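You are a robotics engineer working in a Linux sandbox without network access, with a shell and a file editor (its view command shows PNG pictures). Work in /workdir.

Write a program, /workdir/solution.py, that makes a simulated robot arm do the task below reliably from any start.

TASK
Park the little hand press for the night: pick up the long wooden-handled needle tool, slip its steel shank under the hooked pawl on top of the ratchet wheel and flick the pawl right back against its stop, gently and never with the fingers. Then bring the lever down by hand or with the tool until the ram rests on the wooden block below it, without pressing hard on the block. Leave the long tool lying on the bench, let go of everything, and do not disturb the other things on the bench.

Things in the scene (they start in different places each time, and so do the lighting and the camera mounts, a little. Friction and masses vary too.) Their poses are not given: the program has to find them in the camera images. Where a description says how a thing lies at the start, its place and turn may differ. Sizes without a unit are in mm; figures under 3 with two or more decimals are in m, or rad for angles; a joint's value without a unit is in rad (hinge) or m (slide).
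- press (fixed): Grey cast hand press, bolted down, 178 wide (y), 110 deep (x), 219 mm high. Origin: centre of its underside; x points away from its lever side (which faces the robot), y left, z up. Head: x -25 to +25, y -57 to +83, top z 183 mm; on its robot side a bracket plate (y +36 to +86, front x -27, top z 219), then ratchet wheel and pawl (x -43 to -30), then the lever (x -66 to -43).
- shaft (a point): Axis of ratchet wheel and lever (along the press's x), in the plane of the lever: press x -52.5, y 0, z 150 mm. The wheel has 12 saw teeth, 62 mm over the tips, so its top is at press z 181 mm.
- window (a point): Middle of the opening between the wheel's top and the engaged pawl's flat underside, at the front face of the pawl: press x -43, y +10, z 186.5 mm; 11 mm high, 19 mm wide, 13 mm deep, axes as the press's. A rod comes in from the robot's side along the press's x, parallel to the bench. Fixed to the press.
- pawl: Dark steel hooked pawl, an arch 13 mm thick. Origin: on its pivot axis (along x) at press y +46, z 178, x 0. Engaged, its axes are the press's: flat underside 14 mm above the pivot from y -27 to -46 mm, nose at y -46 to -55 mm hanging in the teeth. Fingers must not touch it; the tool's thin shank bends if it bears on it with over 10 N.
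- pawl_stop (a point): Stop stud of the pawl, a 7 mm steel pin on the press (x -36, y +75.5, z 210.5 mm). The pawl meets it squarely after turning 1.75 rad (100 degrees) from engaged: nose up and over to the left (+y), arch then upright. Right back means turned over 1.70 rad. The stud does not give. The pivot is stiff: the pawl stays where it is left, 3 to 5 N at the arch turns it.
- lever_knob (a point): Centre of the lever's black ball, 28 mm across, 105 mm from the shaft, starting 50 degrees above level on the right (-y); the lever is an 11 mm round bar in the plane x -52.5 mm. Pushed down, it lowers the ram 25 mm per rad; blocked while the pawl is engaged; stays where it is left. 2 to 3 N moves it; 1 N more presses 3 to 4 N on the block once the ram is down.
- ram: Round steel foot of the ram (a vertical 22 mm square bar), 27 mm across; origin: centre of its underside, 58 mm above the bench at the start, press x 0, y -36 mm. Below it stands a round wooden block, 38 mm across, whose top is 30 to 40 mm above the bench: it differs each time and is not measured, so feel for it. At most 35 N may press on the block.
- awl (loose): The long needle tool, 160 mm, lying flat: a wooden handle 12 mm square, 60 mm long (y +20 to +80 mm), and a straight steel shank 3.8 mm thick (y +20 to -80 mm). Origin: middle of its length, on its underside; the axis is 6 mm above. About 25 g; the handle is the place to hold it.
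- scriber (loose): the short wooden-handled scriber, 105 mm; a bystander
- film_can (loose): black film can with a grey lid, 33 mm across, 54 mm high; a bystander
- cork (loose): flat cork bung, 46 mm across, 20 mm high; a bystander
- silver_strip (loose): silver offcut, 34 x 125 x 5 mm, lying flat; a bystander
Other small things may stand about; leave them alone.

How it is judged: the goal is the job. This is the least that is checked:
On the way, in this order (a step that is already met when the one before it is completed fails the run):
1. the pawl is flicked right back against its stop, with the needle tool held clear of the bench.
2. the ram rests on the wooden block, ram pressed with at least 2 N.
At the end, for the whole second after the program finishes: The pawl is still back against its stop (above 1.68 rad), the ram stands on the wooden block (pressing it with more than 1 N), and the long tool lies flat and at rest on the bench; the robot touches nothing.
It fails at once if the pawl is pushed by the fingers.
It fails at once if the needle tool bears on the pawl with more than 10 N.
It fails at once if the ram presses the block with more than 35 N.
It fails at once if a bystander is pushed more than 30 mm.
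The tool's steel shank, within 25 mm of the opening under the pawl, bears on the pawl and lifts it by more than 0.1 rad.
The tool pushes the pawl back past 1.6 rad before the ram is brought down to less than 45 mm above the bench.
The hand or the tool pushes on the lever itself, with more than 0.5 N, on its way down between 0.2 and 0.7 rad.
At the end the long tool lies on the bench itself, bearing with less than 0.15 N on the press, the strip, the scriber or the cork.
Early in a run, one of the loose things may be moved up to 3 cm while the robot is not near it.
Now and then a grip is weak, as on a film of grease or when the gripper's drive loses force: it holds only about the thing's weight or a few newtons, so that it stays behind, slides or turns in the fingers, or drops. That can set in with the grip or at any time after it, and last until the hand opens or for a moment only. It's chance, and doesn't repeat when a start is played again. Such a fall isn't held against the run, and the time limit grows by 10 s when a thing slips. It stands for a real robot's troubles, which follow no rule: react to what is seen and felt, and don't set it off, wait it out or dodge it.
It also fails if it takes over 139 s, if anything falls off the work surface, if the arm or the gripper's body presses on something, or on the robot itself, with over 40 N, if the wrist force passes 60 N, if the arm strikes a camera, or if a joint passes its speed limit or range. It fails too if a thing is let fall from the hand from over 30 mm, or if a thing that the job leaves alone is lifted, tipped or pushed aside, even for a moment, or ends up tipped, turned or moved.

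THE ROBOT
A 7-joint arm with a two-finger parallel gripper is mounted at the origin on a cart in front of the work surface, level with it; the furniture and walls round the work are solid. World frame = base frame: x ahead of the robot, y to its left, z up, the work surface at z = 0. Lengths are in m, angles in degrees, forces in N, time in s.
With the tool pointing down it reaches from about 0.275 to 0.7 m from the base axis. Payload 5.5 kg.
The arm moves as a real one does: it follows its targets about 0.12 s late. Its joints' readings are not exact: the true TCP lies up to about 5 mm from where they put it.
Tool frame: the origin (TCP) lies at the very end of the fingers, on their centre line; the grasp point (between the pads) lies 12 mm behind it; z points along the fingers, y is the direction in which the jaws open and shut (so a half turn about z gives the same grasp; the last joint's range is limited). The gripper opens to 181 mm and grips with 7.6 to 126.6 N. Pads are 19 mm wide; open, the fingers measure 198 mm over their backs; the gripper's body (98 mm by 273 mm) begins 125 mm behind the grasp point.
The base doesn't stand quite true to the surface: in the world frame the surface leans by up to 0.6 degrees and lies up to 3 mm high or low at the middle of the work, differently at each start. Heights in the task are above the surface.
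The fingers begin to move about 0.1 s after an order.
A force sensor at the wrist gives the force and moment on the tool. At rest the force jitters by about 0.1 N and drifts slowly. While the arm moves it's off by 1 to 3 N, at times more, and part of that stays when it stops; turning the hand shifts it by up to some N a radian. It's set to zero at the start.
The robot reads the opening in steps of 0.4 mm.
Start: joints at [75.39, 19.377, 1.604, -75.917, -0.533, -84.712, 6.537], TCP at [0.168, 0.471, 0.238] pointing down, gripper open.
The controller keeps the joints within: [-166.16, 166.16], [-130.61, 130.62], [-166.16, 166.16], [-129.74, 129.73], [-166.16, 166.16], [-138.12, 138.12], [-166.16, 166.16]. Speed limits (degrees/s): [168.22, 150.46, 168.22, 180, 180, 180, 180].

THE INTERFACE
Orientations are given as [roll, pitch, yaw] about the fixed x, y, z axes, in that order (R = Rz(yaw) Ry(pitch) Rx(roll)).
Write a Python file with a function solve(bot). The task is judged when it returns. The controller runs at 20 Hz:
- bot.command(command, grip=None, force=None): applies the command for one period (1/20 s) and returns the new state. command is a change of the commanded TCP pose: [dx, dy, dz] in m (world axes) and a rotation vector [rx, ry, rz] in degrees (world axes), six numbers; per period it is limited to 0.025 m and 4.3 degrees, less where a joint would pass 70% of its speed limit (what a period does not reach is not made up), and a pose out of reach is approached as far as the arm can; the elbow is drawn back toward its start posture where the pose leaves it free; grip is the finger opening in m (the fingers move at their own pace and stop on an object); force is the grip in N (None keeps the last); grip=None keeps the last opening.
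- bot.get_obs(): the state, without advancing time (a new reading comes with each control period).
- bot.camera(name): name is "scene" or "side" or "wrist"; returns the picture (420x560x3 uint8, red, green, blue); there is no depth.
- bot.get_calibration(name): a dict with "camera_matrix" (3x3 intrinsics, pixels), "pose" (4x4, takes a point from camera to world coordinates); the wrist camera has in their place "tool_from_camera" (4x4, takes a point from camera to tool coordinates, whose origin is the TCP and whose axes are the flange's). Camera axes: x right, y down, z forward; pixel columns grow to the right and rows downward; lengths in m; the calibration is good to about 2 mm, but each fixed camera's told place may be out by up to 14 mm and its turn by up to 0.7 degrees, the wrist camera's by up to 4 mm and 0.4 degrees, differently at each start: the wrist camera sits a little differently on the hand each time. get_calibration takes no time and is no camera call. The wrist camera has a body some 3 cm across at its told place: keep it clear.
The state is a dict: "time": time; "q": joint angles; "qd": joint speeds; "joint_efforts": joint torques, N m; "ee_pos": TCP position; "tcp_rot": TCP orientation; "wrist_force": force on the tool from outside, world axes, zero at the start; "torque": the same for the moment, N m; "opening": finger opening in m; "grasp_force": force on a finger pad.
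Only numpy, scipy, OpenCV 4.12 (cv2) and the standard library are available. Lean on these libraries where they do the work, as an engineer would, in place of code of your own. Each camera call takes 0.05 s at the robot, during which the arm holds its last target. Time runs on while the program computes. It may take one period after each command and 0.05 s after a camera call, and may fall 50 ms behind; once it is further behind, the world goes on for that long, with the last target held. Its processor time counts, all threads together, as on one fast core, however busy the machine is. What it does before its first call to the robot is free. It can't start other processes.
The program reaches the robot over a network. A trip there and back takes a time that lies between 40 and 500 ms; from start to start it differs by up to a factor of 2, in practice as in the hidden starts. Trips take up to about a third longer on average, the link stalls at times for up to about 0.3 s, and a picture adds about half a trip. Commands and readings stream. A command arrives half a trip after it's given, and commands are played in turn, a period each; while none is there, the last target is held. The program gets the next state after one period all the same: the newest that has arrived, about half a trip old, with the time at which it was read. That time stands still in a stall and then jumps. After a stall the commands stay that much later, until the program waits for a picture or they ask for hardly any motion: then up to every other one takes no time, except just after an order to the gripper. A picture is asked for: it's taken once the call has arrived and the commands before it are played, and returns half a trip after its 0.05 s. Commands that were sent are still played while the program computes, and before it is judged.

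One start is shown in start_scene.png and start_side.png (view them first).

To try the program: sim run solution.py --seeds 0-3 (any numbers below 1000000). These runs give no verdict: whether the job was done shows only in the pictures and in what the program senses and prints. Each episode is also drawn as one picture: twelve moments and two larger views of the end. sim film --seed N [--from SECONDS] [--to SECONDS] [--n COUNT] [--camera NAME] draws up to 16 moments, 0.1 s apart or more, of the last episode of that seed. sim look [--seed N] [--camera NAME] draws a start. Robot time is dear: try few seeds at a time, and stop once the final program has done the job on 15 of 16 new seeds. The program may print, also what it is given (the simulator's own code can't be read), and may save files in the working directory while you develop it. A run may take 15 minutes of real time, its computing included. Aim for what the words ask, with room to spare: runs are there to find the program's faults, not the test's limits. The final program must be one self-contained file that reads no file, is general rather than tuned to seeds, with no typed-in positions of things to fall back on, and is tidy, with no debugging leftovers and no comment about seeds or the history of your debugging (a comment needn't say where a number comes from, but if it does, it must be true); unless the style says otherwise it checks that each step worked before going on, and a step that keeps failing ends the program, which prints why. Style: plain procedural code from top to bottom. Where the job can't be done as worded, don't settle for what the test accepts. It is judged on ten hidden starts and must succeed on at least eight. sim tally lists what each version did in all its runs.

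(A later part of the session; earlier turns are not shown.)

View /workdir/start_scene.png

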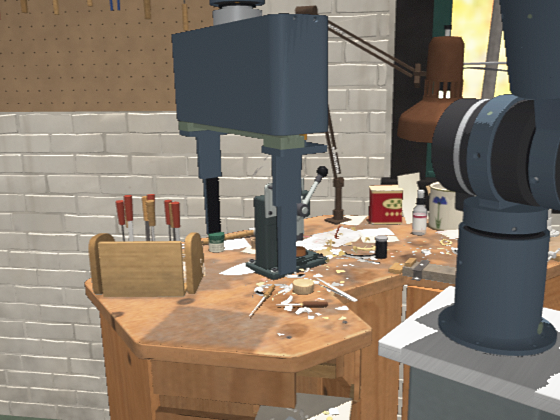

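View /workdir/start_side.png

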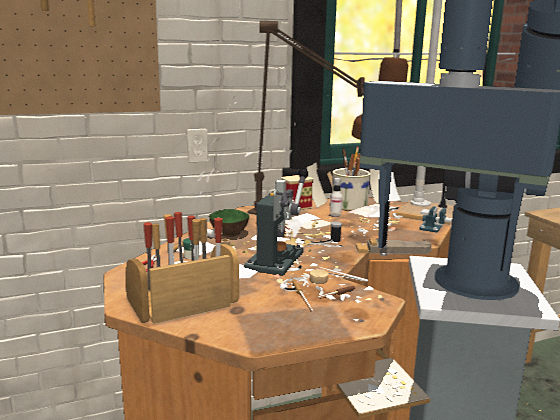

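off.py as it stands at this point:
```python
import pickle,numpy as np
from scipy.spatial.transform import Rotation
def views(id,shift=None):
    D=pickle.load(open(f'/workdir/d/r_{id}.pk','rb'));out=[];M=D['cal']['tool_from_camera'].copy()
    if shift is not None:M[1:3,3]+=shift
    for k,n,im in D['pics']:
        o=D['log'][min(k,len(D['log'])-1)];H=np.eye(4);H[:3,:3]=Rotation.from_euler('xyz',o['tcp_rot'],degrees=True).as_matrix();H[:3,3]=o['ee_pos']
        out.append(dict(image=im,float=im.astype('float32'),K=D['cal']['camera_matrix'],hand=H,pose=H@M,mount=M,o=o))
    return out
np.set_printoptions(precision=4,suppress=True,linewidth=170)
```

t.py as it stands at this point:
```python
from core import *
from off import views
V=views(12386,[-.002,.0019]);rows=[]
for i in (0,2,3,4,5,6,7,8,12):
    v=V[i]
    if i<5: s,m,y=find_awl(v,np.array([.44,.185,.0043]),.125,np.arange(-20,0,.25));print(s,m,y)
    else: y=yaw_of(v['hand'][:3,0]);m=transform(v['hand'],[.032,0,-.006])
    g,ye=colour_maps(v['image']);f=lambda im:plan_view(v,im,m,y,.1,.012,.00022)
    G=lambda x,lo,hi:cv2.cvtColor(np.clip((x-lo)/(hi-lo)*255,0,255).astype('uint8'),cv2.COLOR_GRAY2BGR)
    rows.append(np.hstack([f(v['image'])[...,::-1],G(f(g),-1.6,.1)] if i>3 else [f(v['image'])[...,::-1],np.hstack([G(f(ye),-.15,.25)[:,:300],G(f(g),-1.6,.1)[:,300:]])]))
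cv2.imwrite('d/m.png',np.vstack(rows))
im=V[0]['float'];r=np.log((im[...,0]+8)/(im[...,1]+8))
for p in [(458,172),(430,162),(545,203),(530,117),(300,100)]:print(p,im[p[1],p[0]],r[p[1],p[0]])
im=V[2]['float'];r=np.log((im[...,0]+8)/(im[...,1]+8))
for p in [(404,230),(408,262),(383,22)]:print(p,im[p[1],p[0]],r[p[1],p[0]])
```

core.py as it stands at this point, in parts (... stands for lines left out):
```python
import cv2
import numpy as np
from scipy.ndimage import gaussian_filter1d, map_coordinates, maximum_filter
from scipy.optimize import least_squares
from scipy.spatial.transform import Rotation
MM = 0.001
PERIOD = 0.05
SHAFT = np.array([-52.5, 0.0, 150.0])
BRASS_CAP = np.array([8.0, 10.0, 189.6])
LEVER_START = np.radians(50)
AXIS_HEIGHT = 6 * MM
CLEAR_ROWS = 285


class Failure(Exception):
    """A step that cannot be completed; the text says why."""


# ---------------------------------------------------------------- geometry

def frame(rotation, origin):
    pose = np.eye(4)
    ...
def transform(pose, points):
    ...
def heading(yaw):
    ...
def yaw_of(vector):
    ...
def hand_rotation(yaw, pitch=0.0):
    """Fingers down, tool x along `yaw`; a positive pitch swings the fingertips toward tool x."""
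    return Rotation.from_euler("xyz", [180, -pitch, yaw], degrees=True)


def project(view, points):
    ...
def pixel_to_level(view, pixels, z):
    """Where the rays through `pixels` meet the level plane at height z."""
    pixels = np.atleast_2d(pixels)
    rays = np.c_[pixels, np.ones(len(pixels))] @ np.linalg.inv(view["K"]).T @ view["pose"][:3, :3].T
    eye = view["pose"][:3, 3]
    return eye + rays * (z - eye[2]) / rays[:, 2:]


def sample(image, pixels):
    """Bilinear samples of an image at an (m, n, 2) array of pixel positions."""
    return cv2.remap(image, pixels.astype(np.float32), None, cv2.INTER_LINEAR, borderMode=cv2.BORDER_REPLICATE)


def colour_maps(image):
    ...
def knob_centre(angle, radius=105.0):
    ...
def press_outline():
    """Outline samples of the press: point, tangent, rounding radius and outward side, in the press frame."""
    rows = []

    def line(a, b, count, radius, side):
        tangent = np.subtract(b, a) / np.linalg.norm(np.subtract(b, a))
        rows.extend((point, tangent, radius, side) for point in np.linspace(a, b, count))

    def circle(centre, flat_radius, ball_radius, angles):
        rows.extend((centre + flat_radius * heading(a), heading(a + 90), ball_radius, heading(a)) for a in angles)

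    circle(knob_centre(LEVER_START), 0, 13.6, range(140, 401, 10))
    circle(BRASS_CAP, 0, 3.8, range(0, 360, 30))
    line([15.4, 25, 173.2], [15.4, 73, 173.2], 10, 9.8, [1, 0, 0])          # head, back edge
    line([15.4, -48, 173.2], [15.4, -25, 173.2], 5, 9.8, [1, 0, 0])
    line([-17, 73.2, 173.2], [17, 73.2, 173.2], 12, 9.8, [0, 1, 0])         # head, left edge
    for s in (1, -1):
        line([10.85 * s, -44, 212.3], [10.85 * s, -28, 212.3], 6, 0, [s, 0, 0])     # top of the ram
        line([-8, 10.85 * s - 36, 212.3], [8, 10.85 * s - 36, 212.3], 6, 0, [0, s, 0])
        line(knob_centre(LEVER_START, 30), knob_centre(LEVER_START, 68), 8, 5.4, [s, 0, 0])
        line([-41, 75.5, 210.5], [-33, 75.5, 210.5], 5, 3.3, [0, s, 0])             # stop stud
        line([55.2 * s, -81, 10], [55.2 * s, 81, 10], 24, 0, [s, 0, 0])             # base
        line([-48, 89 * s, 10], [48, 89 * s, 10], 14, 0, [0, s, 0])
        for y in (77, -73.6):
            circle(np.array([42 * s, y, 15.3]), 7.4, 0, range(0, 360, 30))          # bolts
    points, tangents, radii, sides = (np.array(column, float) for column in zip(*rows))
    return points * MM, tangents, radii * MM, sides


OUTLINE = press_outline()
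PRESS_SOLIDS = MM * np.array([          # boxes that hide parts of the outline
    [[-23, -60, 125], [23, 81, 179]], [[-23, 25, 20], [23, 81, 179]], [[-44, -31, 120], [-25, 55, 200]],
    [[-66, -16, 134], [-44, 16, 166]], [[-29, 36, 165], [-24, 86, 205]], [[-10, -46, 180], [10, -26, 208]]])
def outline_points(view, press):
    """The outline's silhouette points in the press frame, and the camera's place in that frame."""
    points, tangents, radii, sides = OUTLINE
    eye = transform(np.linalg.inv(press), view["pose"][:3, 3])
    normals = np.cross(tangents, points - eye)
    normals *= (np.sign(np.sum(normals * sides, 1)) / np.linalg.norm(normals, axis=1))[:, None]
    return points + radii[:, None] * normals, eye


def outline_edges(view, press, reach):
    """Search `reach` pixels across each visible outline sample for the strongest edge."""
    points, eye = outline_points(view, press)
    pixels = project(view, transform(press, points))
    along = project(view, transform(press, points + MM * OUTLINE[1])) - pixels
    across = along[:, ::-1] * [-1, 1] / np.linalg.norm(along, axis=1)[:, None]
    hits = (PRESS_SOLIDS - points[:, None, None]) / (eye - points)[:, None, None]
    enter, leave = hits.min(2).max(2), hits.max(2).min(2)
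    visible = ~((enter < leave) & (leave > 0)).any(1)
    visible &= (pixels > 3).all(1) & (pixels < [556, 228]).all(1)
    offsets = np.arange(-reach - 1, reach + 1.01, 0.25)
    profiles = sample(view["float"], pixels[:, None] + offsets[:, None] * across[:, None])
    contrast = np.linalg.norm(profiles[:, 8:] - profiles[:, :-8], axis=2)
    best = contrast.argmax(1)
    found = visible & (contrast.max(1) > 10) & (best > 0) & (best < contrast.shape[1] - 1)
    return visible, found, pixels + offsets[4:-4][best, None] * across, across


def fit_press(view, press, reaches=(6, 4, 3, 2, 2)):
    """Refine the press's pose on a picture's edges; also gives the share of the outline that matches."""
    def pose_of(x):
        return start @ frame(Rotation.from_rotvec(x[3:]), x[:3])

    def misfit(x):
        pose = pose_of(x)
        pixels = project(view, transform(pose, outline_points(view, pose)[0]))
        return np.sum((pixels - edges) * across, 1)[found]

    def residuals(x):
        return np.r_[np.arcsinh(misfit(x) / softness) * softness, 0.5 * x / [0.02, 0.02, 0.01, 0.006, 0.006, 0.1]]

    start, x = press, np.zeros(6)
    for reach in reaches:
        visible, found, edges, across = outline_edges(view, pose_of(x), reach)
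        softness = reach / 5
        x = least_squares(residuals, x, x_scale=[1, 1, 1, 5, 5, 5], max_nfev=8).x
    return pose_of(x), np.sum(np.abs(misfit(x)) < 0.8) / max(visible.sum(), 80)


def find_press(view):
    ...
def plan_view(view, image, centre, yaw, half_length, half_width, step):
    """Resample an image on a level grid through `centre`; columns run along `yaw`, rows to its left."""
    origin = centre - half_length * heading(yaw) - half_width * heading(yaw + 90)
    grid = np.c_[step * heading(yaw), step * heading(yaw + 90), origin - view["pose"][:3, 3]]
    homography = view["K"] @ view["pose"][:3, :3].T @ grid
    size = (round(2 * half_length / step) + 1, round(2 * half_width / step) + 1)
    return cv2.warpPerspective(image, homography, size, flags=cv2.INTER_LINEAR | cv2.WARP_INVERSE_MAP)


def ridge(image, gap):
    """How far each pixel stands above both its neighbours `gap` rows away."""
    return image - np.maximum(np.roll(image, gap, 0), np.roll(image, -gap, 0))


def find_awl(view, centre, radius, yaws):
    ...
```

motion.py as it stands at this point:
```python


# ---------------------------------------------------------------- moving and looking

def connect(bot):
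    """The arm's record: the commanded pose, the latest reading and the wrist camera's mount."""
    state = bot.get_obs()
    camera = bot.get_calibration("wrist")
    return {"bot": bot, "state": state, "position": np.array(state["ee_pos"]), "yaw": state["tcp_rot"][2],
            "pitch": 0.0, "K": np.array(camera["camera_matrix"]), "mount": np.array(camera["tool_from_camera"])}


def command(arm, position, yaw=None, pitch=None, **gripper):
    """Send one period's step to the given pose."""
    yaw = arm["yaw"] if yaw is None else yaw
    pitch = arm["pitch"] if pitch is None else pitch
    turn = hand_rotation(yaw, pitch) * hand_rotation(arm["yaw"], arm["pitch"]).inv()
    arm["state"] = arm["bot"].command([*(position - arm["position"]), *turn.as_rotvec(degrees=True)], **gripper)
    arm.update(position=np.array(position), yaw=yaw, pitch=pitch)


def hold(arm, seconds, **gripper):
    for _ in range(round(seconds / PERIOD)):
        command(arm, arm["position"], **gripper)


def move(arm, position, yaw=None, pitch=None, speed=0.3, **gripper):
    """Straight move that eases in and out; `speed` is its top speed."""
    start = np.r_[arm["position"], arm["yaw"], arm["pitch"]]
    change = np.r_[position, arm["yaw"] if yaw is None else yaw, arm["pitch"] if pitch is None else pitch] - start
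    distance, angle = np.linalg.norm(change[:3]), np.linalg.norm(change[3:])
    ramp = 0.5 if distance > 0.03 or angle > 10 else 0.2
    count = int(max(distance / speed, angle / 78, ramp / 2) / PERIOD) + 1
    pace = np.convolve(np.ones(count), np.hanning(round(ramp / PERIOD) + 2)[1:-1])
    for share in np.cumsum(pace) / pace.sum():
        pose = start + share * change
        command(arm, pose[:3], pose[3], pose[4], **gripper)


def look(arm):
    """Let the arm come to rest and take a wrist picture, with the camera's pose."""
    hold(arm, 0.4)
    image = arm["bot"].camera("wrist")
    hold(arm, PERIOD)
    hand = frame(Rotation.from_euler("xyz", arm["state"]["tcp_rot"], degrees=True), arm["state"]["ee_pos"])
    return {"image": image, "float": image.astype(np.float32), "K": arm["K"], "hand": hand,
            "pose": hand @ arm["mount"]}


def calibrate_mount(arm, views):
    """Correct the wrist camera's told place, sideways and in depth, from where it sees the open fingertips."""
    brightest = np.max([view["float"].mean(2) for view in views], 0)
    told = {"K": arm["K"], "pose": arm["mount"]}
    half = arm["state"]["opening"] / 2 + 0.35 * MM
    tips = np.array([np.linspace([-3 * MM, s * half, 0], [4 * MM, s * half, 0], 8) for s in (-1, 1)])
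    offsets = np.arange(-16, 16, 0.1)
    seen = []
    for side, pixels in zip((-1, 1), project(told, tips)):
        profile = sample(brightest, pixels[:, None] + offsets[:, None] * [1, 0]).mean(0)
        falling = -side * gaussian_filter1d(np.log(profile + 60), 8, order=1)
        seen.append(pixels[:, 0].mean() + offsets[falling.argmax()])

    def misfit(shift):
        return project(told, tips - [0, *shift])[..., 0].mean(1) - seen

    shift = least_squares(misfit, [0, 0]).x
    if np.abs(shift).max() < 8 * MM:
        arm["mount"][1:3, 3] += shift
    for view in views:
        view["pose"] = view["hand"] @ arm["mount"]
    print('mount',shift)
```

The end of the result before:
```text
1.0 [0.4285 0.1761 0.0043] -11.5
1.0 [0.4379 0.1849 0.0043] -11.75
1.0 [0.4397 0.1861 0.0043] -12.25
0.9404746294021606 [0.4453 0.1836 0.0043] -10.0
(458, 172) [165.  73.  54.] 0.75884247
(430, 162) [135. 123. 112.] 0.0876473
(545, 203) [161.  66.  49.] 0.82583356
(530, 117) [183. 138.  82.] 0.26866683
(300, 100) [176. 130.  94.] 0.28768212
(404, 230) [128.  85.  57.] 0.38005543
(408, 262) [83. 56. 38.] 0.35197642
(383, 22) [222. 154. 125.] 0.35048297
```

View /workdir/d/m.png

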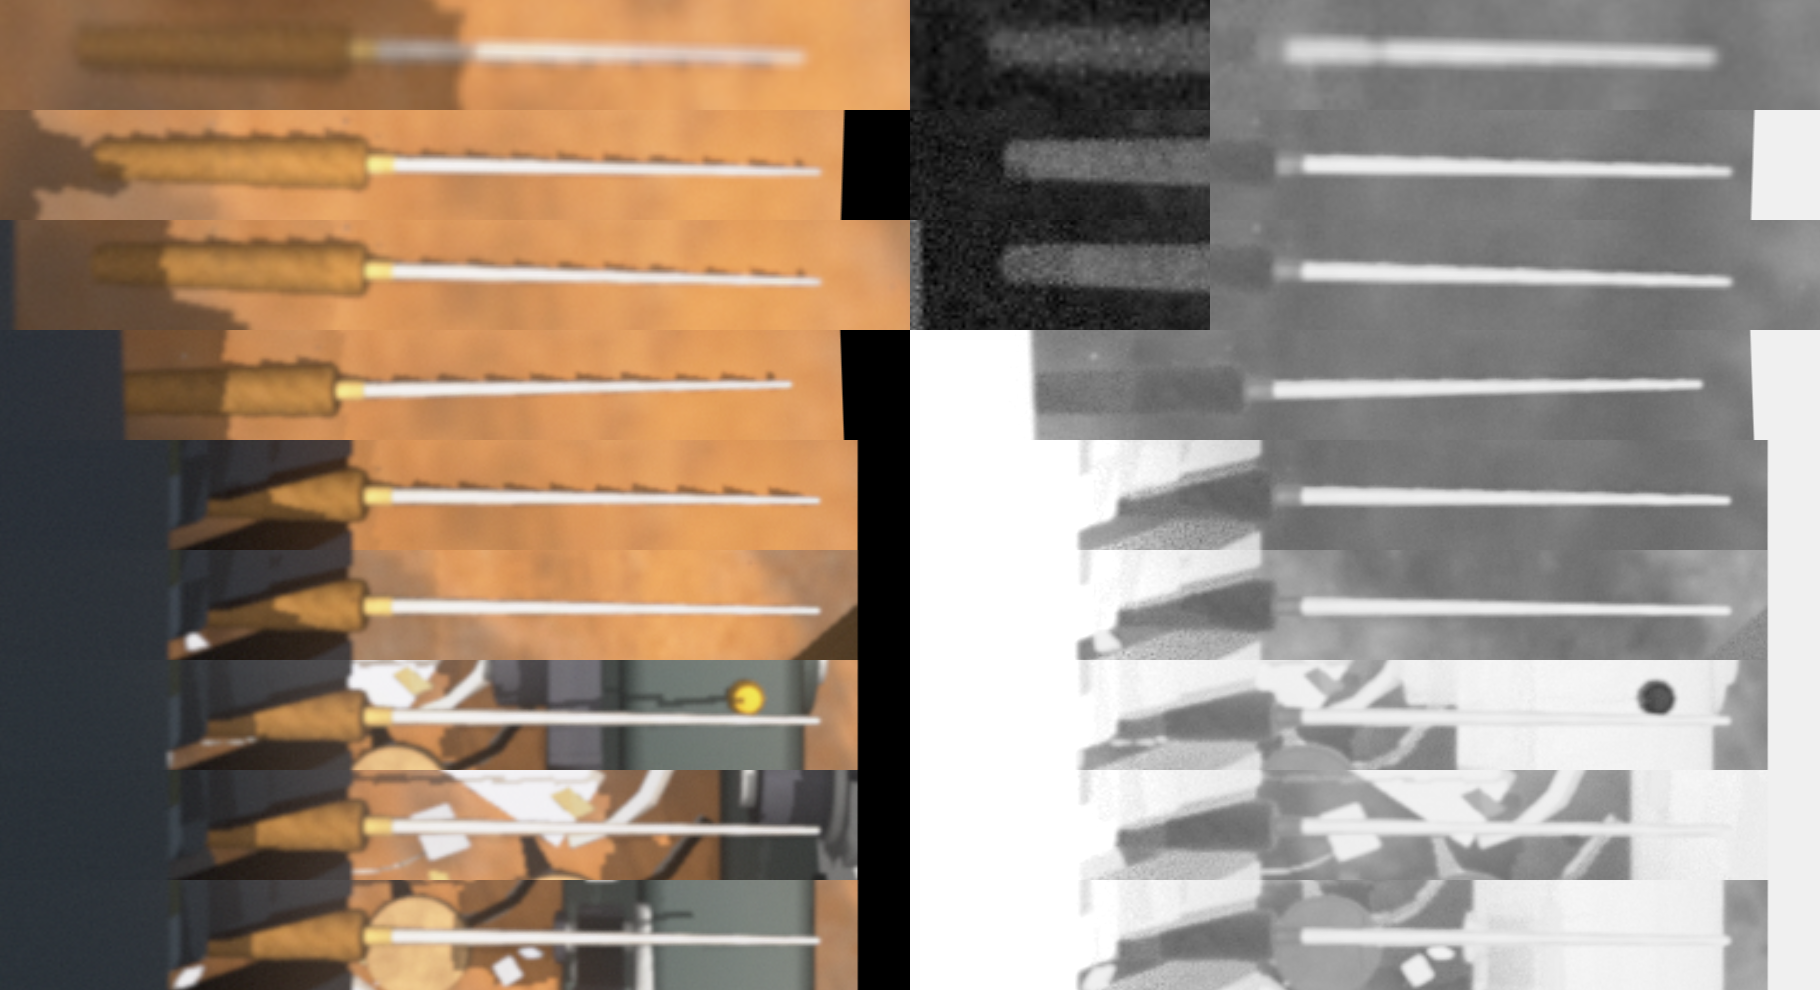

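```bash
cd /workdir; cat > solution.py <<'E'
"""Park the hand press: flick the pawl back with the awl, lay the awl down, lower the ram onto the block.

Everything is measured with the wrist camera, so that most errors of its mount and of the joints cancel
between the awl and the press. Lengths are in metres unless scaled by MM; angles are in degrees.
"""
import itertools

import cv2
import numpy as np
from scipy.ndimage import distance_transform_edt, gaussian_filter1d, maximum_filter
from scipy.optimize import least_squares
from scipy.spatial.transform import Rotation

MM = 0.001
PERIOD = 0.05
UP = np.array([0.0, 0.0, 1.0])

# The press, in its own frame.
SHAFT = MM * np.array([-52.5, 0, 150])
PIVOT = MM * np.array([0, 46, 178])
BRASS_CAP = MM * np.array([8, 10, 189.6])
KNOB_RADIUS = 14 * MM
LEVER_START = 50
PAWL_STOP = 100.3

# The awl, along its axis from its middle toward its tip.
TIP = 80 * MM
FERRULE = -14 * MM                  # where the bare steel begins
AXIS_HEIGHT = 6 * MM
WORK_GRIP = -32 * MM                # held here, its tip is in the wrist camera's picture

# The hand.
JAW_GAP = 38 * MM
GRIP_FORCE = 80
FINGER_GAP = 2.5 * MM               # fingertips above the bench in a grasp
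WRIST_RANGE = 156
HAND_BOXES = MM * np.array([        # fingers, their roots, carriages, body, rear fitting, camera
    [[-10, -28, -70], [10, 28, 0]], [[-22, -55, -125], [22, 55, -70]], [[-45, -85, -137], [45, 85, -127]],
    [[-49, -137, -265], [49, 137, -137]], [[-85, -25, -200], [-49, 25, -130]], [[48, 5, -262], [84, 41, -226]]])
CLEARANCE = 10 * MM
TRAVEL_HEIGHT = 0.26
HOVER_HEIGHT = 0.125
CLEAR_ROWS = 228                    # the fingers show below this row of the wrist picture

# Hand poses (position, yaw) from which the bench is searched.
LEFT_VIEW = ([0.43, 0.23, 0.32], 80)
MIDDLE_VIEW = ([0.49, 0.01, 0.33], 0)
FRONT_VIEW = ([0.34, 0.03, 0.30], 0)


class Failure(Exception):
    """A step that cannot be completed; the text says why."""


# ---------------------------------------------------------------- geometry

def frame(rotation, origin):
    pose = np.eye(4)
    pose[:3, :3] = rotation.as_matrix()
    pose[:3, 3] = origin
    return pose


def transform(pose, points):
    return np.asarray(points) @ pose[:3, :3].T + pose[:3, 3]


def heading(yaw):
    return np.array([np.cos(np.radians(yaw)), np.sin(np.radians(yaw)), 0.0])


def yaw_of(vector):
    return np.degrees(np.arctan2(vector[1], vector[0]))


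def at_height(point, z):
    return np.array([point[0], point[1], z])


def hand_rotation(yaw, pitch=0.0):
    """Fingers down, tool x along `yaw`; a positive pitch swings the fingertips toward tool x."""
    return Rotation.from_euler("xyz", [180, -pitch, yaw], degrees=True)


def wrist_angle(position, yaw):
    """Roughly the last joint's angle when the hand points down at `position` with this yaw."""
    return yaw_of(position) + 5.5 - yaw


def unwound(position, yaw):
    """The same yaw, give or take whole turns, that lies nearest the middle of the last joint's range."""
    return yaw + 360 * round(wrist_angle(position, yaw) / 360)


def knob_centre(angle, radius=105 * MM):
    return SHAFT + radius * np.array([0, -np.cos(np.radians(angle)), np.sin(np.radians(angle))])


def pawl_contact(angle):
    """Where the awl's tip is, in the press frame, when its shank lies under the pawl turned by `angle`."""
    return PIVOT + Rotation.from_euler("x", -angle, degrees=True).apply(MM * np.array([-33, -37, 12.1]))


# ---------------------------------------------------------------- pictures

def project(view, points):
    local = transform(np.linalg.inv(view["pose"]), points) @ view["K"].T
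    return local[..., :2] / local[..., 2:]


def pixel_to_level(view, pixels, z):
    """Where the rays through `pixels` meet the level plane at height z."""
    pixels = np.atleast_2d(pixels)
    rays = np.c_[pixels, np.ones(len(pixels))] @ np.linalg.inv(view["K"]).T @ view["pose"][:3, :3].T
    eye = view["pose"][:3, 3]
    return eye + rays * (z - eye[2]) / rays[:, 2:]


def sample(image, pixels):
    """Bilinear samples of an image at an (m, n, 2) array of pixel positions."""
    return cv2.remap(image, pixels.astype(np.float32), None, cv2.INTER_LINEAR, borderMode=cv2.BORDER_REPLICATE)


def plan_view(view, image, centre, yaw, half_length, half_width, step):
    """Resample an image on a level grid through `centre`; columns run along `yaw`, rows to its left."""
    origin = centre - half_length * heading(yaw) - half_width * heading(yaw + 90)
    grid = np.c_[step * heading(yaw), step * heading(yaw + 90), origin - view["pose"][:3, 3]]
    homography = view["K"] @ view["pose"][:3, :3].T @ grid
    size = (round(2 * half_length / step) + 1, round(2 * half_width / step) + 1)
    return cv2.warpPerspective(image, homography, size, flags=cv2.INTER_LINEAR | cv2.WARP_INVERSE_MAP)


def colour_maps(image):
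    """Log colour ratios that shadows leave alone: high on steel, on pale wood and on red paint."""
    red, green, blue = cv2.split(np.log(image + 8))
    return blue - red, 1.6 * green - 0.6 * blue - red, red - 1.5 * green + 0.5 * blue


def ridge(image, gap):
    """How far each pixel stands above both its neighbours `gap` rows away."""
    return image - np.maximum(np.roll(image, gap, 0), np.roll(image, -gap, 0))


# ---------------------------------------------------------------- finding the press

def press_outline():
    """Outline samples of the press: point, tangent, rounding radius and outward side, in the press frame."""
    rows = []

    def line(a, b, count, radius, side):
        tangent = np.subtract(b, a) / np.linalg.norm(np.subtract(b, a))
        rows.extend((point, tangent, radius, side) for point in np.linspace(a, b, count))

    def circle(centre, flat_radius, ball_radius, angles):
        rows.extend((centre + flat_radius * heading(a), heading(a + 90), ball_radius, heading(a)) for a in angles)

    bar = [knob_centre(LEVER_START, radius * MM) / MM for radius in (30, 68)]
    circle(knob_centre(LEVER_START) / MM, 0, 13.6, range(140, 401, 10))
    circle(BRASS_CAP / MM, 0, 3.8, range(0, 360, 30))
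    line([15.4, 25, 173.2], [15.4, 73, 173.2], 10, 9.8, [1, 0, 0])                  # head
    line([15.4, -48, 173.2], [15.4, -25, 173.2], 5, 9.8, [1, 0, 0])
    line([-17, 73.2, 173.2], [17, 73.2, 173.2], 12, 9.8, [0, 1, 0])
    for s in (1, -1):
        line([10.85 * s, -44, 212.3], [10.85 * s, -28, 212.3], 6, 0, [s, 0, 0])     # top of the ram
        line([-8, 10.85 * s - 36, 212.3], [8, 10.85 * s - 36, 212.3], 6, 0, [0, s, 0])
        line(*bar, 8, 5.4, [s, 0, 0])                                               # lever
        line([-41, 75.5, 210.5], [-33, 75.5, 210.5], 5, 3.3, [0, s, 0])             # stop stud
        line([55.2 * s, -81, 10], [55.2 * s, 81, 10], 24, 0, [s, 0, 0])             # base
        line([-48, 89 * s, 10], [48, 89 * s, 10], 14, 0, [0, s, 0])
        for y in (77, -73.6):
            circle(np.array([42 * s, y, 15.3]), 7.4, 0, range(0, 360, 30))          # bolts
    points, tangents, radii, sides = (np.array(column, float) for column in zip(*rows))
    return points * MM, tangents, radii * MM, sides


OUTLINE = press_outline()
OUTLINE_SCREENS = MM * np.array([   # boxes that hide parts of the outline
    [[-23, -60, 125], [23, 81, 179]], [[-23, 25, 20], [23, 81, 179]], [[-44, -31, 120], [-25, 55, 200]],
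    [[-66, -16, 134], [-44, 16, 166]], [[-29, 36, 165], [-24, 86, 205]], [[-10, -46, 180], [10, -26, 208]]])
PRESS_HULL = MM * np.array([        # boxes that the hand keeps out of
    [[-55, -89, 0], [55, 89, 20]], [[-25, -66, 20], [32, 83, 190]], [[-11, -47, 190], [11, -25, 213]],
    [[-52, -31, 120], [-25, 86, 235]], [[-70, -85, 130], [-38, 18, 245]]])


def outline_points(view, press):
    """The outline's silhouette points in the press frame, and the camera's place in that frame."""
    points, tangents, radii, sides = OUTLINE
    eye = transform(np.linalg.inv(press), view["pose"][:3, 3])
    normals = np.cross(tangents, points - eye)
    normals *= (np.sign(np.sum(normals * sides, 1)) / np.linalg.norm(normals, axis=1))[:, None]
    return points + radii[:, None] * normals, eye


def outline_edges(view, press, reach):
    """Search `reach` pixels across each visible outline sample for the strongest edge."""
    points, eye = outline_points(view, press)
    pixels = project(view, transform(press, points))
    along = project(view, transform(press, points + MM * OUTLINE[1])) - pixels
    across = along[:, ::-1] * [-1, 1] / np.linalg.norm(along, axis=1)[:, None]
    hits = (OUTLINE_SCREENS - points[:, None, None]) / (eye - points)[:, None, None]
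    enter, leave = hits.min(2).max(2), hits.max(2).min(2)
    visible = ~((enter < leave) & (leave > 0)).any(1)
    visible &= (pixels > 3).all(1) & (pixels < [view["image"].shape[1] - 4, CLEAR_ROWS]).all(1)
    offsets = np.arange(-reach - 1, reach + 1.01, 0.25)
    profiles = sample(view["image"], pixels[:, None] + offsets[:, None] * across[:, None])
    contrast = np.linalg.norm(profiles[:, 8:] - profiles[:, :-8], axis=2)
    best = contrast.argmax(1)
    found = visible & (contrast.max(1) > 10) & (best > 0) & (best < contrast.shape[1] - 1)
    return visible, found, pixels + offsets[4:-4][best, None] * across, across


def fit_press(view, guess):
    """Refine the press's pose on a picture's edges; also gives the share of the outline that matches."""
    def pose_of(x):
        return guess @ frame(Rotation.from_rotvec(x[3:]), x[:3])

    def misfit(x):
        pose = pose_of(x)
        pixels = project(view, transform(pose, outline_points(view, pose)[0]))
        return np.sum((pixels - edges) * across, 1)[found]

    def residuals(x):
        return np.r_[softness * np.arcsinh(misfit(x) / softness), x / [0.04, 0.04, 0.02, 0.008, 0.008, 0.2]]

    change = np.zeros(6)
    for reach in (9, 6, 4, 3, 2, 2):
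        visible, found, edges, across = outline_edges(view, pose_of(change), reach)
        softness = reach / 6
        change = least_squares(residuals, change, x_scale=[1, 1, 1, 5, 5, 5], max_nfev=8).x
    return pose_of(change), np.sum(np.abs(misfit(change)) < 0.8) / max(visible.sum(), 80)


def find_press(view):
    """Try the outline round each brass-coloured spot on grey; gives the best pose and its match."""
    grey = colour_maps(view["image"][:CLEAR_ROWS])[0]
    ring = cv2.circle(np.zeros((23, 23), np.uint8), (11, 11), 10, 1)
    spot = cv2.erode(cv2.GaussianBlur(grey, (0, 0), 1.5), ring) - cv2.GaussianBlur(grey, (0, 0), 2.5)
    rows, columns = np.nonzero((spot == maximum_filter(spot, 15)) & (spot > 0.2))
    guesses = []
    for i in np.argsort(-spot[rows, columns])[:3]:
        cap = pixel_to_level(view, [columns[i], rows[i]], BRASS_CAP[2])[0]
        for yaw in range(-60, 61, 2):
            turn = Rotation.from_euler("z", yaw, degrees=True)
            guesses.append(frame(turn, cap - turn.apply(BRASS_CAP)))
    guesses.sort(key=lambda guess: -outline_edges(view, guess, 3)[1].sum())
    return max((fit_press(view, guess) for guess in guesses[:3]), key=lambda fit: fit[1], default=(None, 0.0))


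# ---------------------------------------------------------------- finding the awl

def find_awl(view, centre, radius, yaws):
    """Look for a steel line with a wooden bar at one end; gives (middle, yaw of the tip), or None."""
    step = 1.5 * MM
    maps = cv2.merge(colour_maps(view["image"][:285])[:2])
    best, awl = 0.55, None
    for yaw in yaws:
        grey, yellow = cv2.split(cv2.blur(plan_view(view, maps, centre, yaw, radius, radius, step), (5, 1)))
        steel = np.clip(ridge(grey, 3) / 0.12, 0, 1)
        pale = np.clip(ridge(cv2.blur(yellow, (1, 3)), 6) / 0.06, -0.5, 1)
        warm = np.clip(ridge(-cv2.blur(grey, (1, 3)), 6) / 0.1, 0, 1)
        wood = np.maximum(pale, 0.7 * warm * (pale > -0.4))
        shank, handle = cv2.blur(steel, (61, 1)), cv2.blur(wood - steel, (35, 1))
        for sign in (1, -1):
            score = np.roll(shank, -22 * sign, 1) * (0.4 + 0.6 * np.roll(handle, 33 * sign, 1))
            _, peak, _, (column, row) = cv2.minMaxLoc(score)
            if peak > best:
                middle = centre + (column * step - radius) * heading(yaw) + (row * step - radius) * heading(yaw + 90)
                best, awl = peak, (middle, yaw if sign > 0 else yaw + 180)
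    return awl


def align_with_shank(view, middle, yaw):
    """Shift and turn the awl's axis, at its height, onto the centre line of the steel."""
    step = 0.25 * MM
    grey = plan_view(view, colour_maps(view["image"])[0], middle, yaw, 70 * MM, 9 * MM, step)
    line = ridge(cv2.GaussianBlur(grey, (0, 0), 6, sigmaY=4), 14)[14:-14, 250::5]
    points = np.c_[250 + 5 * np.arange(line.shape[1]), 14 + line.argmax(0)] * step - [70 * MM, 9 * MM]
    dx, dy, x, y = cv2.fitLine((points / step).astype(np.float32), cv2.DIST_WELSCH, 1.5, 0.01, 0.001).ravel()
    return middle + step * (y - x * dy / dx) * heading(yaw + 90), yaw + np.degrees(np.arctan(dy / dx))


def steel_ends(view, middle, yaw):
    """Where along the given axis the bare steel begins and ends, or None if either end is not seen."""
    step = 0.1 * MM
    strip = plan_view(view, view["image"], middle, yaw, 95 * MM, 3 * MM, step)
    along = np.arange(strip.shape[1]) * step - 95 * MM
    core = strip[26:35].mean(0)
    contrast = np.min([np.linalg.norm(core - side.mean(0), axis=1) for side in (strip[:4], strip[-4:])], 0)
    ends = []
    for profile, expected, least in ((np.log(core[:, 2] + 8) - np.log(core[:, 0] + 8), FERRULE, 0.15),
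                                     (-contrast, TIP, 8.0)):
        rise = gaussian_filter1d(profile, 8, order=1) * 8 * np.sqrt(2 * np.pi)
        window = np.flatnonzero(np.abs(along - expected) < (4.5 if expected == FERRULE else 7) * MM)
        best = window[rise[window].argmax()]
        if rise[best] < least or best in (window[0], window[-1]):
            return None
        ends.append(along[best])
    return np.array(ends)


def measure_awl(view, middle, yaw):
    """Refine a flat-lying awl's pose; its distance from the camera follows from the steel's length."""
    middle, yaw = align_with_shank(view, middle, yaw)
    trials = [(shift, steel_ends(view, middle + shift * heading(yaw), yaw)) for shift in MM * np.array([0, 4, -4, 8])]
    for ends in (ends + shift for shift, ends in trials if ends is not None):
        eye = view["pose"][:3, 3]
        scale = (TIP - FERRULE) / (ends[1] - ends[0])
        tip = eye + scale * (middle + ends[1] * heading(yaw) - eye)
        if abs(tip[2] - middle[2]) < 8 * MM:
            return tip - TIP * heading(yaw), yaw
    return None


# ---------------------------------------------------------------- room for the hand and the awl

def find_obstacles(view, press):
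    """Points on the tall things: the press, and the red-handled files with the rack round them."""
    grids = [np.meshgrid(*(np.linspace(a, b, 2 + int((b - a) / (12 * MM))) for a, b in box.T)) for box in PRESS_HULL]
    points = [transform(press, np.stack(grid, -1).reshape(-1, 3)) for grid in grids]
    red = cv2.erode(cv2.blur(colour_maps(view["image"][:285])[2], (3, 3)), np.ones((3, 3))) > 0.45
    handles = pixel_to_level(view, 3 * np.argwhere(red[::3, ::3])[:, ::-1], 0.18)
    points += [handles + dz * UP for dz in (0.02, 0, -0.02, -0.04)]
    for angle, z in itertools.product(range(0, 360, 45), (0.122, 0.09, 0.06)):
        points.append(handles[::3] + 30 * MM * heading(angle) + (z - 0.18) * UP)
    return np.vstack(points)


def room_for_hand(scene, position, yaw, pitch):
    """Distance from the hand at this pose to the nearest tall thing; negative if the wrist cannot turn so far."""
    if abs(wrist_angle(position, yaw)) > WRIST_RANGE:
        return -1.0
    local = hand_rotation(yaw, pitch).inv().apply(scene["obstacles"] - position)[:, None]
    outside = np.maximum(HAND_BOXES[:, 0] - local, local - HAND_BOXES[:, 1]).clip(0)
    return np.linalg.norm(outside, axis=2).min()


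def grasp_pose(awl, along=WORK_GRIP, turn=0, pitch=0):
    """Hand pose (position, yaw, pitch) that holds the handle `along` the awl, turned and pitched as given."""
    middle, yaw = awl
    lift = FINGER_GAP + 9.5 * MM * np.sin(np.radians(abs(pitch))) - AXIS_HEIGHT
    position = middle + along * heading(yaw) + lift * UP
    return position, unwound(position, yaw + turn), pitch


def choose_grip(scene, awl):
    """The working grip if there is room for it, otherwise the least tilted grip that has room."""
    grips = list(itertools.product((WORK_GRIP, -50 * MM, -66 * MM), (0, 180), (0, 12, -12, 25, -25)))
    rooms = [room_for_hand(scene, *grasp_pose(awl, *grip)) for grip in grips]
    if rooms[0] > CLEARANCE:
        return grips[0]
    merits = [min(room, 1.6 * CLEARANCE) - 0.0002 * abs(grip[2]) - 0.02 * abs(grip[0] + 45 * MM)
              for room, grip in zip(rooms[1:], grips[1:])]
    best = 1 + int(np.argmax(merits))
    if rooms[best] < 0.3 * CLEARANCE:
        raise Failure("there is no room for the hand round the awl")
    return grips[best]


def choose_spot(scene, awl, grip):
    """A pose on bare bench where the awl can be laid with `grip` and taken again with the working grip."""
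    view, step, radius = scene["view"], 2 * MM, 0.2
    centre = at_height(view["hand"][:3, 3], awl[0][2])
    maps = cv2.GaussianBlur(cv2.merge(colour_maps(view["image"][:285])[:2]), (0, 0), 1.2)
    grey, yellow = cv2.split(plan_view(view, maps, centre, 0, radius, radius, step))
    glare = plan_view(view, cv2.dilate(view["image"][..., 0], np.ones((9, 9))), centre, 0, radius, radius, step) > 245
    changes = [cv2.morphologyEx(m, cv2.MORPH_GRADIENT, np.ones((3, 3))) for m in (grey, yellow)]
    bare = (grey < -0.3) & (changes[0] < 0.17) & ((changes[1] < 0.06) | glare)

    def cells(middle, yaw):
        axis = middle + np.linspace(-TIP, TIP, 17)[:, None] * heading(yaw)
        return np.rint((axis - centre + radius)[:, :2] / step).astype(int).clip(0, len(bare) - 1)

    first = cells(*scene["first_awl"])
    bare = cv2.line(bare.astype(np.uint8), first[0].tolist(), first[-1].tolist(), 1, 15)
    free = step * distance_transform_edt(np.pad(bare[1:-1, 1:-1], 1))
    spots = []
    for dx, dy, yaw in itertools.product(np.arange(-0.1, 0.11, 0.02), np.arange(-0.1, 0.11, 0.02), range(0, 360, 20)):
        spot = (centre + [dx, dy, 0], yaw)
        columns, rows = cells(*spot).T
        margin = free[rows, columns].min()
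        if margin > 20 * MM:
            turn = abs(grasp_pose(spot, *grip)[1] - grasp_pose(awl, *grip)[1])
            turn += abs(grasp_pose(spot, *grip)[1] - grasp_pose(spot)[1]) + abs(grasp_pose(spot)[1])
            spots.append((min(margin, 50 * MM) - 0.00005 * turn, spot))
    for _, spot in sorted(spots, key=lambda entry: -entry[0]):
        if min(room_for_hand(scene, *grasp_pose(spot, *g)) for g in (grip, ())) > 1.5 * CLEARANCE:
            if abs(wrist_angle(*grasp_pose(spot)[:2])) < WRIST_RANGE - 15:
                return spot
    raise Failure("there is no clear place on the bench for the awl")


# ---------------------------------------------------------------- moving and looking

def connect(bot):
    """The arm's record: the commanded pose, the latest reading and the wrist camera's calibration."""
    state = bot.get_obs()
    camera = bot.get_calibration("wrist")
    return {"bot": bot, "state": state, "position": np.array(state["ee_pos"]), "yaw": state["tcp_rot"][2],
            "pitch": 0.0, "K": np.array(camera["camera_matrix"]), "mount": np.array(camera["tool_from_camera"])}


def command(arm, position, yaw=None, pitch=None, **gripper):
    """Send one period's step to the given pose."""
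    yaw = arm["yaw"] if yaw is None else yaw
    pitch = arm["pitch"] if pitch is None else pitch
    turn = hand_rotation(yaw, pitch) * hand_rotation(arm["yaw"], arm["pitch"]).inv()
    arm["state"] = arm["bot"].command([*(position - arm["position"]), *turn.as_rotvec(degrees=True)], **gripper)
    arm.update(position=np.array(position), yaw=yaw, pitch=pitch)


def hold(arm, seconds, **gripper):
    for _ in range(round(seconds / PERIOD)):
        command(arm, arm["position"], **gripper)


def move(arm, position, yaw=None, pitch=None, speed=0.3, **gripper):
    """Straight move that eases in and out; `speed` is its top speed."""
    start = np.r_[arm["position"], arm["yaw"], arm["pitch"]]
    change = np.r_[position, arm["yaw"] if yaw is None else yaw, arm["pitch"] if pitch is None else pitch] - start
    distance, angle = np.linalg.norm(change[:3]), np.linalg.norm(change[3:])
    ramp = 0.5 if distance > 0.03 or angle > 10 else 0.2
    count = int(max(distance / speed, angle / 78, ramp / 2) / PERIOD) + 1
    pace = np.convolve(np.ones(count), np.hanning(round(ramp / PERIOD) + 2)[1:-1])
    for share in np.cumsum(pace) / pace.sum():
        pose = start + share * change
        command(arm, pose[:3], pose[3], pose[4], **gripper)


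def travel(arm, position, yaw, pitch=0.0, **gripper):
    """Rise above everything on the bench, cross over to `position` and come down to it."""
    if arm["position"][2] < TRAVEL_HEIGHT - MM:
        move(arm, at_height(arm["position"], TRAVEL_HEIGHT))
    move(arm, at_height(position, max(position[2], TRAVEL_HEIGHT)), yaw, pitch, **gripper)
    if position[2] < TRAVEL_HEIGHT - MM:
        move(arm, position)


def look(arm):
    """Let the arm come to rest and take a wrist picture; this also waits until all commands are played."""
    hold(arm, 0.35)
    image = arm["bot"].camera("wrist")
    hold(arm, PERIOD)
    hand = frame(Rotation.from_euler("xyz", arm["state"]["tcp_rot"], degrees=True), arm["state"]["ee_pos"])
    return {"image": image.astype(np.float32), "K": arm["K"], "hand": hand, "pose": hand @ arm["mount"]}


def resting_force(arm):
    look(arm)
    readings = []
    for _ in range(4):
        hold(arm, PERIOD)
        readings.append(arm["state"]["wrist_force"])
    return np.mean(readings, 0)


def calibrate_mount(arm, views):
    """Correct the wrist camera's told place, sideways and in depth, from where it sees the open fingertips."""
    brightest = np.max([view["image"].mean(2) for view in views], 0)
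    told = {"K": arm["K"], "pose": arm["mount"]}
    half = arm["state"]["opening"] / 2 + 0.35 * MM
    tips = np.array([np.linspace([-3 * MM, s * half, 0], [4 * MM, s * half, 0], 8) for s in (-1, 1)])
    offsets = np.arange(-16, 16, 0.1)
    seen = []
    for side, pixels in zip((-1, 1), project(told, tips)):
        profile = sample(brightest, pixels[:, None] + offsets[:, None] * [1, 0]).mean(0)
        darkening = -side * gaussian_filter1d(np.log(profile + 60), 8, order=1)
        seen.append(pixels[:, 0].mean() + offsets[darkening.argmax()])
    shift = least_squares(lambda s: project(told, tips - [0, *s])[..., 0].mean(1) - seen, [0, 0]).x
    if np.abs(shift).max() < 8 * MM:
        arm["mount"][1:3, 3] += shift
    for view in views:
        view["pose"] = view["hand"] @ arm["mount"]


# ---------------------------------------------------------------- the steps of the job

def survey(arm):
    """Look over the bench: the press's pose, the tall things, and the awl's rough pose."""
    views = []
    for position, yaw in (LEFT_VIEW, MIDDLE_VIEW):
        move(arm, position, yaw)
        views.append(look(arm))
    calibrate_mount(arm, views)
    press, match = find_press(views[1])
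    for offset in ([-0.06, 0.03, 0], [0.03, 0.05, 0]):
        if match > 0.6:
            break
        move(arm, np.add(MIDDLE_VIEW[0], offset))
        press, match = max((press, match), find_press(look(arm)), key=lambda fit: fit[1])
    if match < 0.45:
        raise Failure("the press was not found")
    scene = {"press": press, "view": views[0], "obstacles": find_obstacles(views[0], press), "home": None}
    scene["first_awl"] = spot_awl(views[0], press) or search_for_awl(arm, scene)
    return scene


def spot_awl(view, press):
    """Search a whole picture of the bench for the awl."""
    centre = pixel_to_level(view, [280, 140], press[2, 3] + AXIS_HEIGHT)[0]
    return find_awl(view, centre, 0.27, range(0, 180, 2))


def search_for_awl(arm, scene):
    for position, yaw in (FRONT_VIEW, LEFT_VIEW, MIDDLE_VIEW):
        travel(arm, position, yaw, grip=0.18)
        awl = spot_awl(look(arm), scene["press"])
        if awl:
            return awl
    raise Failure("the awl was not found on the bench")


def inspect_awl(arm, scene, awl):
    """Hover over the place where the awl should lie and measure its pose; None if it is not there."""
    hand_yaw = grasp_pose(awl, *choose_grip(scene, awl))[1]
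    for lift, aside in ((0, 0), (0.05, 0.02), (0.1, -0.02)):
        target = at_height(awl[0] - 0.06 * heading(hand_yaw) + aside * heading(hand_yaw + 90), HOVER_HEIGHT + lift)
        if room_for_hand(scene, target, hand_yaw, 0) < CLEARANCE:
            target[2] = TRAVEL_HEIGHT
        if np.linalg.norm((target - arm["position"])[:2]) < 0.07 and arm["position"][2] < TRAVEL_HEIGHT:
            move(arm, at_height(arm["position"], max(target[2], arm["position"][2])))
            move(arm, target, hand_yaw, 0, grip=JAW_GAP)
        else:
            travel(arm, target, hand_yaw, grip=JAW_GAP)
        view = look(arm)
        seen = find_awl(view, awl[0], 0.135, awl[1] + np.arange(-30, 31, 1.5))
        if seen is None and lift > 0:
            return None
        measured = seen and measure_awl(view, *seen)
        if measured:
            return measured
        awl = seen or awl
    return seen


def take(arm, pose):
    """Close the fingers on the handle at this hand pose; gives a picture, or None if the grip feels wrong."""
    position, yaw, pitch = pose
    move(arm, at_height(position, arm["position"][2]), yaw, pitch)
    move(arm, position + 12 * MM * UP, speed=0.2)
    move(arm, position, speed=0.03)
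    hold(arm, 0.2)
    hold(arm, 0.4, grip=0.0, force=GRIP_FORCE)
    view = look(arm)
    return view if gripping(arm) else None


def gripping(arm):
    return 9 * MM < arm["state"]["opening"] < 14.5 * MM and arm["state"]["grasp_force"] > GRIP_FORCE / 2


def let_go(arm):
    hold(arm, 0.6, grip=JAW_GAP)
    move(arm, arm["position"] + 20 * MM * UP, speed=0.08)


def awl_in_hand(view, tip):
    """The steel's ends along the axis that the awl had when it was gripped with its tip at `tip`."""
    local = dict(view, pose=frame(hand_rotation(0), [0, 0, 0]) @ np.linalg.inv(view["hand"]) @ view["pose"])
    return steel_ends(local, *tip)


def still_held(arm, view, held):
    """Whether the awl sits in the fingers as it did when it was gripped."""
    ends = steel_ends(from_hand(arm, view), *held["awl"])
    return gripping(arm) and ends is not None and np.abs(ends - held["ends"]).max() < 0.8 * MM


def from_hand(arm, view):
    """The same picture, posed as if the hand were at the origin pointing down with no yaw."""
    return dict(view, pose=frame(hand_rotation(0), np.zeros(3)) @ arm["mount"])


def lay_down(arm, scene, pose, drooping=False):
    """Carry the awl to this hand pose and release it; a drooping tip is trailed along the bench."""
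    position, yaw, pitch = pose
    lead = 0.05 * heading(yaw)
    if not drooping or room_for_hand(scene, position + lead + 0.04 * UP, yaw, pitch) < CLEARANCE:
        lead = np.zeros(3)
    travel(arm, position + lead + (0.115 if drooping else 0.02) * UP, yaw, pitch)
    move(arm, position + MM * UP, speed=0.05, grip=0.0, force=10)
    hold(arm, 0.15)
    let_go(arm)


def shift_awl(arm, scene, awl, grip):
    """Move the awl, held with `grip`, to a clear place where the working grip fits; gives its pose there."""
    spot = choose_spot(scene, awl, grip)
    if not take(arm, grasp_pose(awl, *grip)):
        let_go(arm)
        return awl
    move(arm, arm["position"] + 20 * MM * UP, speed=0.08)
    look(arm)
    if not gripping(arm):
        move(arm, grasp_pose(awl, *grip)[0] + 3 * MM * UP, speed=0.05)
        let_go(arm)
        return awl
    lay_down(arm, scene, grasp_pose((spot[0] + 2 * MM * UP, spot[1]), *grip))
    return spot


def pick_up_awl(arm, scene, awl):
    """Take the awl in the working grip; gives its pose relative to the hand."""
    for _ in range(6):
        measured = awl and inspect_awl(arm, scene, awl)
        if not measured:
            awl = search_for_awl(arm, scene)
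            continue
        awl = measured
        grip = choose_grip(scene, awl)
        if grip != (WORK_GRIP, 0, 0):
            awl = shift_awl(arm, scene, awl, grip)
            continue
        pose = grasp_pose(awl)
        view = take(arm, pose)
        in_hand = view and measure_awl(from_hand(arm, view), np.array([-WORK_GRIP, 0, AXIS_HEIGHT - FINGER_GAP]), 0)
        ends = steel_ends(from_hand(arm, view), *in_hand) if in_hand else None
        if ends is not None:
            held = {"awl": in_hand, "ends": ends}
            scene["home"] = scene["home"] or awl
            move(arm, pose[0] + 20 * MM * UP, speed=0.08)
            if still_held(arm, look(arm), held):
                return held
            move(arm, pose[0] + MM * UP, speed=0.05, grip=0.0, force=10)
        print("The grip on the awl is not sound; taking it again.")
        let_go(arm)
    raise Failure("the awl could not be picked up")


def sight_press(arm, scene, held):
    """Hold the awl over the press and measure both in one picture; False if the awl has slipped."""
    yaw = yaw_of(scene["press"][:3, 0])
    travel(arm, at_height(transform(scene["press"], MM * np.array([-125, 28, 0])), TRAVEL_HEIGHT), yaw)
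    seen_firm = fitted = False
    for place in ([-104, 28, 238], [-110, 44, 240], [-98, -8, 246]):
        move(arm, transform(scene["press"], MM * np.array(place)), speed=0.1)
        view = look(arm)
        if not gripping(arm):
            return False
        seen_firm = seen_firm or still_held(arm, view, held)
        if not fitted:
            press, match = fit_press(view, scene["press"])
            fitted = match > 0.55
            scene["press"] = press if fitted else scene["press"]
        if seen_firm and fitted:
            return True
    if not fitted:
        raise Failure("the press could not be measured from close by")
    return False


def push_along(arm, path, values, zero):
    """Follow path(value), a period per value; yields the value, the resistance to the motion and the whole force."""
    recent = []
    for value in values:
        command(arm, path(value))
        recent = recent[-3:] + [arm["state"]["wrist_force"] - zero]
        force = np.mean(recent, 0)
        yield value, resistance(path, value, force), np.linalg.norm(force)


def resistance(path, value, force):
    direction = path(value + 0.001) - path(value)
    return -force @ direction / np.linalg.norm(direction)


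def flick_pawl(arm, scene, held):
    """Slip the shank under the pawl, swing it back until the stop is felt, and withdraw; True if it was felt."""
    press = scene["press"]
    yaw = yaw_of(press[:3, 0])
    middle, skew = held["awl"]
    tip = Rotation.from_euler("z", yaw, degrees=True).apply(middle + TIP * heading(skew))
    inward = press[:3, 0]
    entry = -6.7

    def arc(angle):
        return transform(press, pawl_contact(angle)) - tip

    def insertion(depth):
        return arc(entry) + depth * MM * inward

    move(arm, at_height(insertion(-26), arm["position"][2]), yaw, speed=0.2)
    move(arm, insertion(-26), speed=0.15)
    move(arm, insertion(-14), speed=0.04)
    zero = resting_force(arm)
    angle, at_stop = entry, False
    blocked = any(along > 3 for _, along, _ in push_along(arm, insertion, np.arange(-14, -6, 0.18), zero))
    if not blocked:
        blocked = any(along > 3 for _, along, _ in push_along(arm, insertion, np.arange(-6, 0.1, 0.3), zero))
    if blocked:
        print("The awl's tip met something on its way under the pawl.")
    else:
        angle, at_stop = swing_pawl(arm, scene, arc, entry)
        move(arm, arc(max(angle - 8, entry)), speed=0.02)
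    move(arm, arm["position"] - 28 * MM * inward, speed=0.05)
    return at_stop


def swing_pawl(arm, scene, arc, entry):
    """Lift the pawl along its arc, feeling it all the way; gives the angle reached and whether it is at the stop."""
    zero = resting_force(arm)
    drags, slack = [], 0
    for angle, drag, force in push_along(arm, arc, np.arange(entry, PAWL_STOP - 4, 0.6), zero):
        drags.append(drag)
        slack = slack + 1 if drag < 0.7 and angle > scene.get("pawl", 0) + 16 else 0
        if slack > 4 or force > 7 or not gripping(arm):
            print(f"The pawl did not follow the awl at {angle:.0f} degrees (force {force:.1f} N).")
            scene["pawl"] = max(scene.get("pawl", 0), angle)
            return angle, False
    sliding = max(np.median(drags[-25:]), 1.5)
    while angle < PAWL_STOP + 12 and gripping(arm):
        for angle, drag, force in push_along(arm, arc, np.arange(angle + 0.1, PAWL_STOP + 12.1, 0.09), zero):
            if drag > sliding + 1.7 or force > 7:
                break
        rest = resting_force(arm) - zero
        if resistance(arc, angle, rest) > sliding + 2 or np.linalg.norm(rest) > 7:
            print(f"Stop felt at {angle:.1f} degrees: {np.linalg.norm(rest):.1f} N, against {sliding:.1f} N on the way.")
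            return angle, angle > PAWL_STOP - 2
    scene["pawl"] = PAWL_STOP
    return angle, False


def put_awl_away(arm, scene, held):
    """Lay the awl where it was first picked up; gives that pose, or None if the awl has dropped."""
    travel(arm, at_height(grasp_pose(scene["home"])[0], TRAVEL_HEIGHT), grasp_pose(scene["home"])[1])
    firm = still_held(arm, look(arm), held)
    if arm["state"]["opening"] < 2 * MM:
        print("The awl has dropped from the fingers.")
        return None
    lay_down(arm, scene, grasp_pose(scene["home"]), drooping=not firm)
    return scene["home"]


def lower_ram(arm, scene):
    press = scene["press"]
    yaw, pitch = yaw_of(press[:3, 0]) + 90, -25
    fingers = hand_rotation(yaw, pitch).apply(UP)

    def arc(turn):
        return transform(press, knob_centre(LEVER_START - turn)) - KNOB_RADIUS * fingers

    travel(arm, transform(press, MM * np.array([-70, 80, 285])), yaw, pitch, grip=8 * MM, force=40)
    move(arm, arc(0) - 30 * MM * fingers)
    move(arm, arc(0) - 8 * MM * fingers, speed=0.08)
    zero = resting_force(arm)
    move(arm, arc(0), speed=0.015)
    for turn, drag, force in push_along(arm, arc, np.arange(0, 37, 0.5), zero):
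        if force > 12: raise Failure('blocked')
    for turn, drag, force in push_along(arm, arc, np.arange(37, 70, 0.05), zero):
        if drag > 5.5: break
    rest = resting_force(arm) - zero
    print(turn, rest, resistance(arc, turn, rest))
    hold(arm, 1)
    for turn, drag, force in push_along(arm, arc, np.arange(turn, turn - 4, -0.05), zero):
        pass
    move(arm, arm["position"] - 60 * MM * fingers, speed=0.1)
    look(arm)


def park_press(arm):
    scene = survey(arm)
    awl = scene["first_awl"]
    for _ in range(4):
        held = pick_up_awl(arm, scene, awl)
        flicked = sight_press(arm, scene, held) and flick_pawl(arm, scene, held)
        awl = put_awl_away(arm, scene, held)
        if flicked:
            break
        print("The pawl is not back yet; taking a fresh grip on the awl.")
    else:
        raise Failure("the pawl could not be flicked back to its stop")
    for _ in range(3):
        lying = awl and inspect_awl(arm, scene, awl)
        if lying and np.linalg.norm(lying[0] - scene["home"][0]) < 25 * MM:
            break
        awl = put_awl_away(arm, scene, pick_up_awl(arm, scene, lying))
    else:
        raise Failure("the awl could not be laid on the bench")
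    lower_ram(arm, scene)


def solve(bot):
    arm = connect(bot)
    try:
        park_press(arm)
        print("The press is parked.")
    except Failure as reason:
        print(f"Stopped: {reason}.")
    look(arm)
E
python3 - <<'E'
import re
s=open('/workdir/solution.py').read()
i=s.index('def awl_in_hand');j=s.index('def still_held')
open('/workdir/solution.py','w').write(s[:i]+s[j:])
E
cat > t.py <<'E'
from solution import *
from off import views
import time
V=views(12386,[-.002,.0019])
for v in V:v['image']=v['float']
t=time.process_time();press,q=find_press(V[1]);print(q,press[:3,3],time.process_time()-t)
t=time.process_time();a=spot_awl(V[0],press);print(a,time.process_time()-t)
for i in (0,2,3,4):
    s=find_awl(V[i],a[0],.135,a[1]+np.arange(-30,31,1.5));print(i,s,measure_awl(V[i],*s))
arm=dict(mount=V[0]['mount'])
h=measure_awl(from_hand(arm,V[5]),np.array([.032,0,.0035]),0);print(h)
for i in (5,6,7,8,9,12):print(i,steel_ends(from_hand(arm,V[i]),*h))
sc=dict(press=press,view=V[0],obstacles=find_obstacles(V[0],press),first_awl=a);print(sc['obstacles'].shape)
t=time.process_time();print(choose_grip(sc,a),time.process_time()-t)
for aw in [(np.array([.506,.17,.006]),300),(np.array([.481,.222,.006]),128),(np.array([.45,.25,.006]),210)]:
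    g=choose_grip(sc,aw);t=time.process_time();print(g,room_for_hand(sc,*grasp_pose(aw,*g)),choose_spot(sc,aw,g),time.process_time()-t)
for i in (7,12):p,q=fit_press(V[i],press);print(q,transform(p,[-.043,.01,.1865]))
E
OMP_NUM_THREADS=1 python3 t.py
```

```text
0.7958115183246073 [ 0.5764 -0.0333  0.0003] 0.18936008
(array([0.4268, 0.1763, 0.0063]), 350) 0.33383019
0 (array([0.4268, 0.1763, 0.0063]), np.float64(348.5)) (array([0.4252, 0.1766, 0.0069]), np.float64(349.1424969434738))
2 (array([0.4377, 0.1848, 0.0063]), np.float64(348.5)) (array([0.4383, 0.1849, 0.0042]), np.float64(349.24909657239914))
3 (array([0.438 , 0.1863, 0.0063]), np.float64(348.5)) (array([0.4398, 0.1854, 0.0053]), np.float64(349.19482177495956))
4 (array([0.4424, 0.1854, 0.0063]), np.float64(348.5)) (array([0.4395, 0.1855, 0.005 ]), np.float64(349.1382067203522))
(array([0.0321, 0.0003, 0.0068]), np.float32(0.5370315))
5 [-0.014  0.08 ]
6 [-0.014  0.08 ]
7 [-0.0139  0.08  ]
8 [-0.0139  0.0797]
9 None
12 [-0.014   0.0797]
(4335, 3)
(-0.032, 0, 0) 0.00685289
(-0.05, 0, 12) 0.022068284953516832 (array([0.4306, 0.2112, 0.006 ]), 340) 0.08217945999999987
(-0.032, 0, -12) 0.015225014635210648 (array([0.4306, 0.2312, 0.006 ]), 0) 0.08567236
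(-0.05, 180, 12) 0.02601398206382607 (array([0.4306, 0.2112, 0.006 ]), 340) 0.08411992999999995
0.8081395348837209 [ 0.5312 -0.0274  0.1863]
0.7182320441988951 [ 0.5313 -0.0265  0.1855]
```

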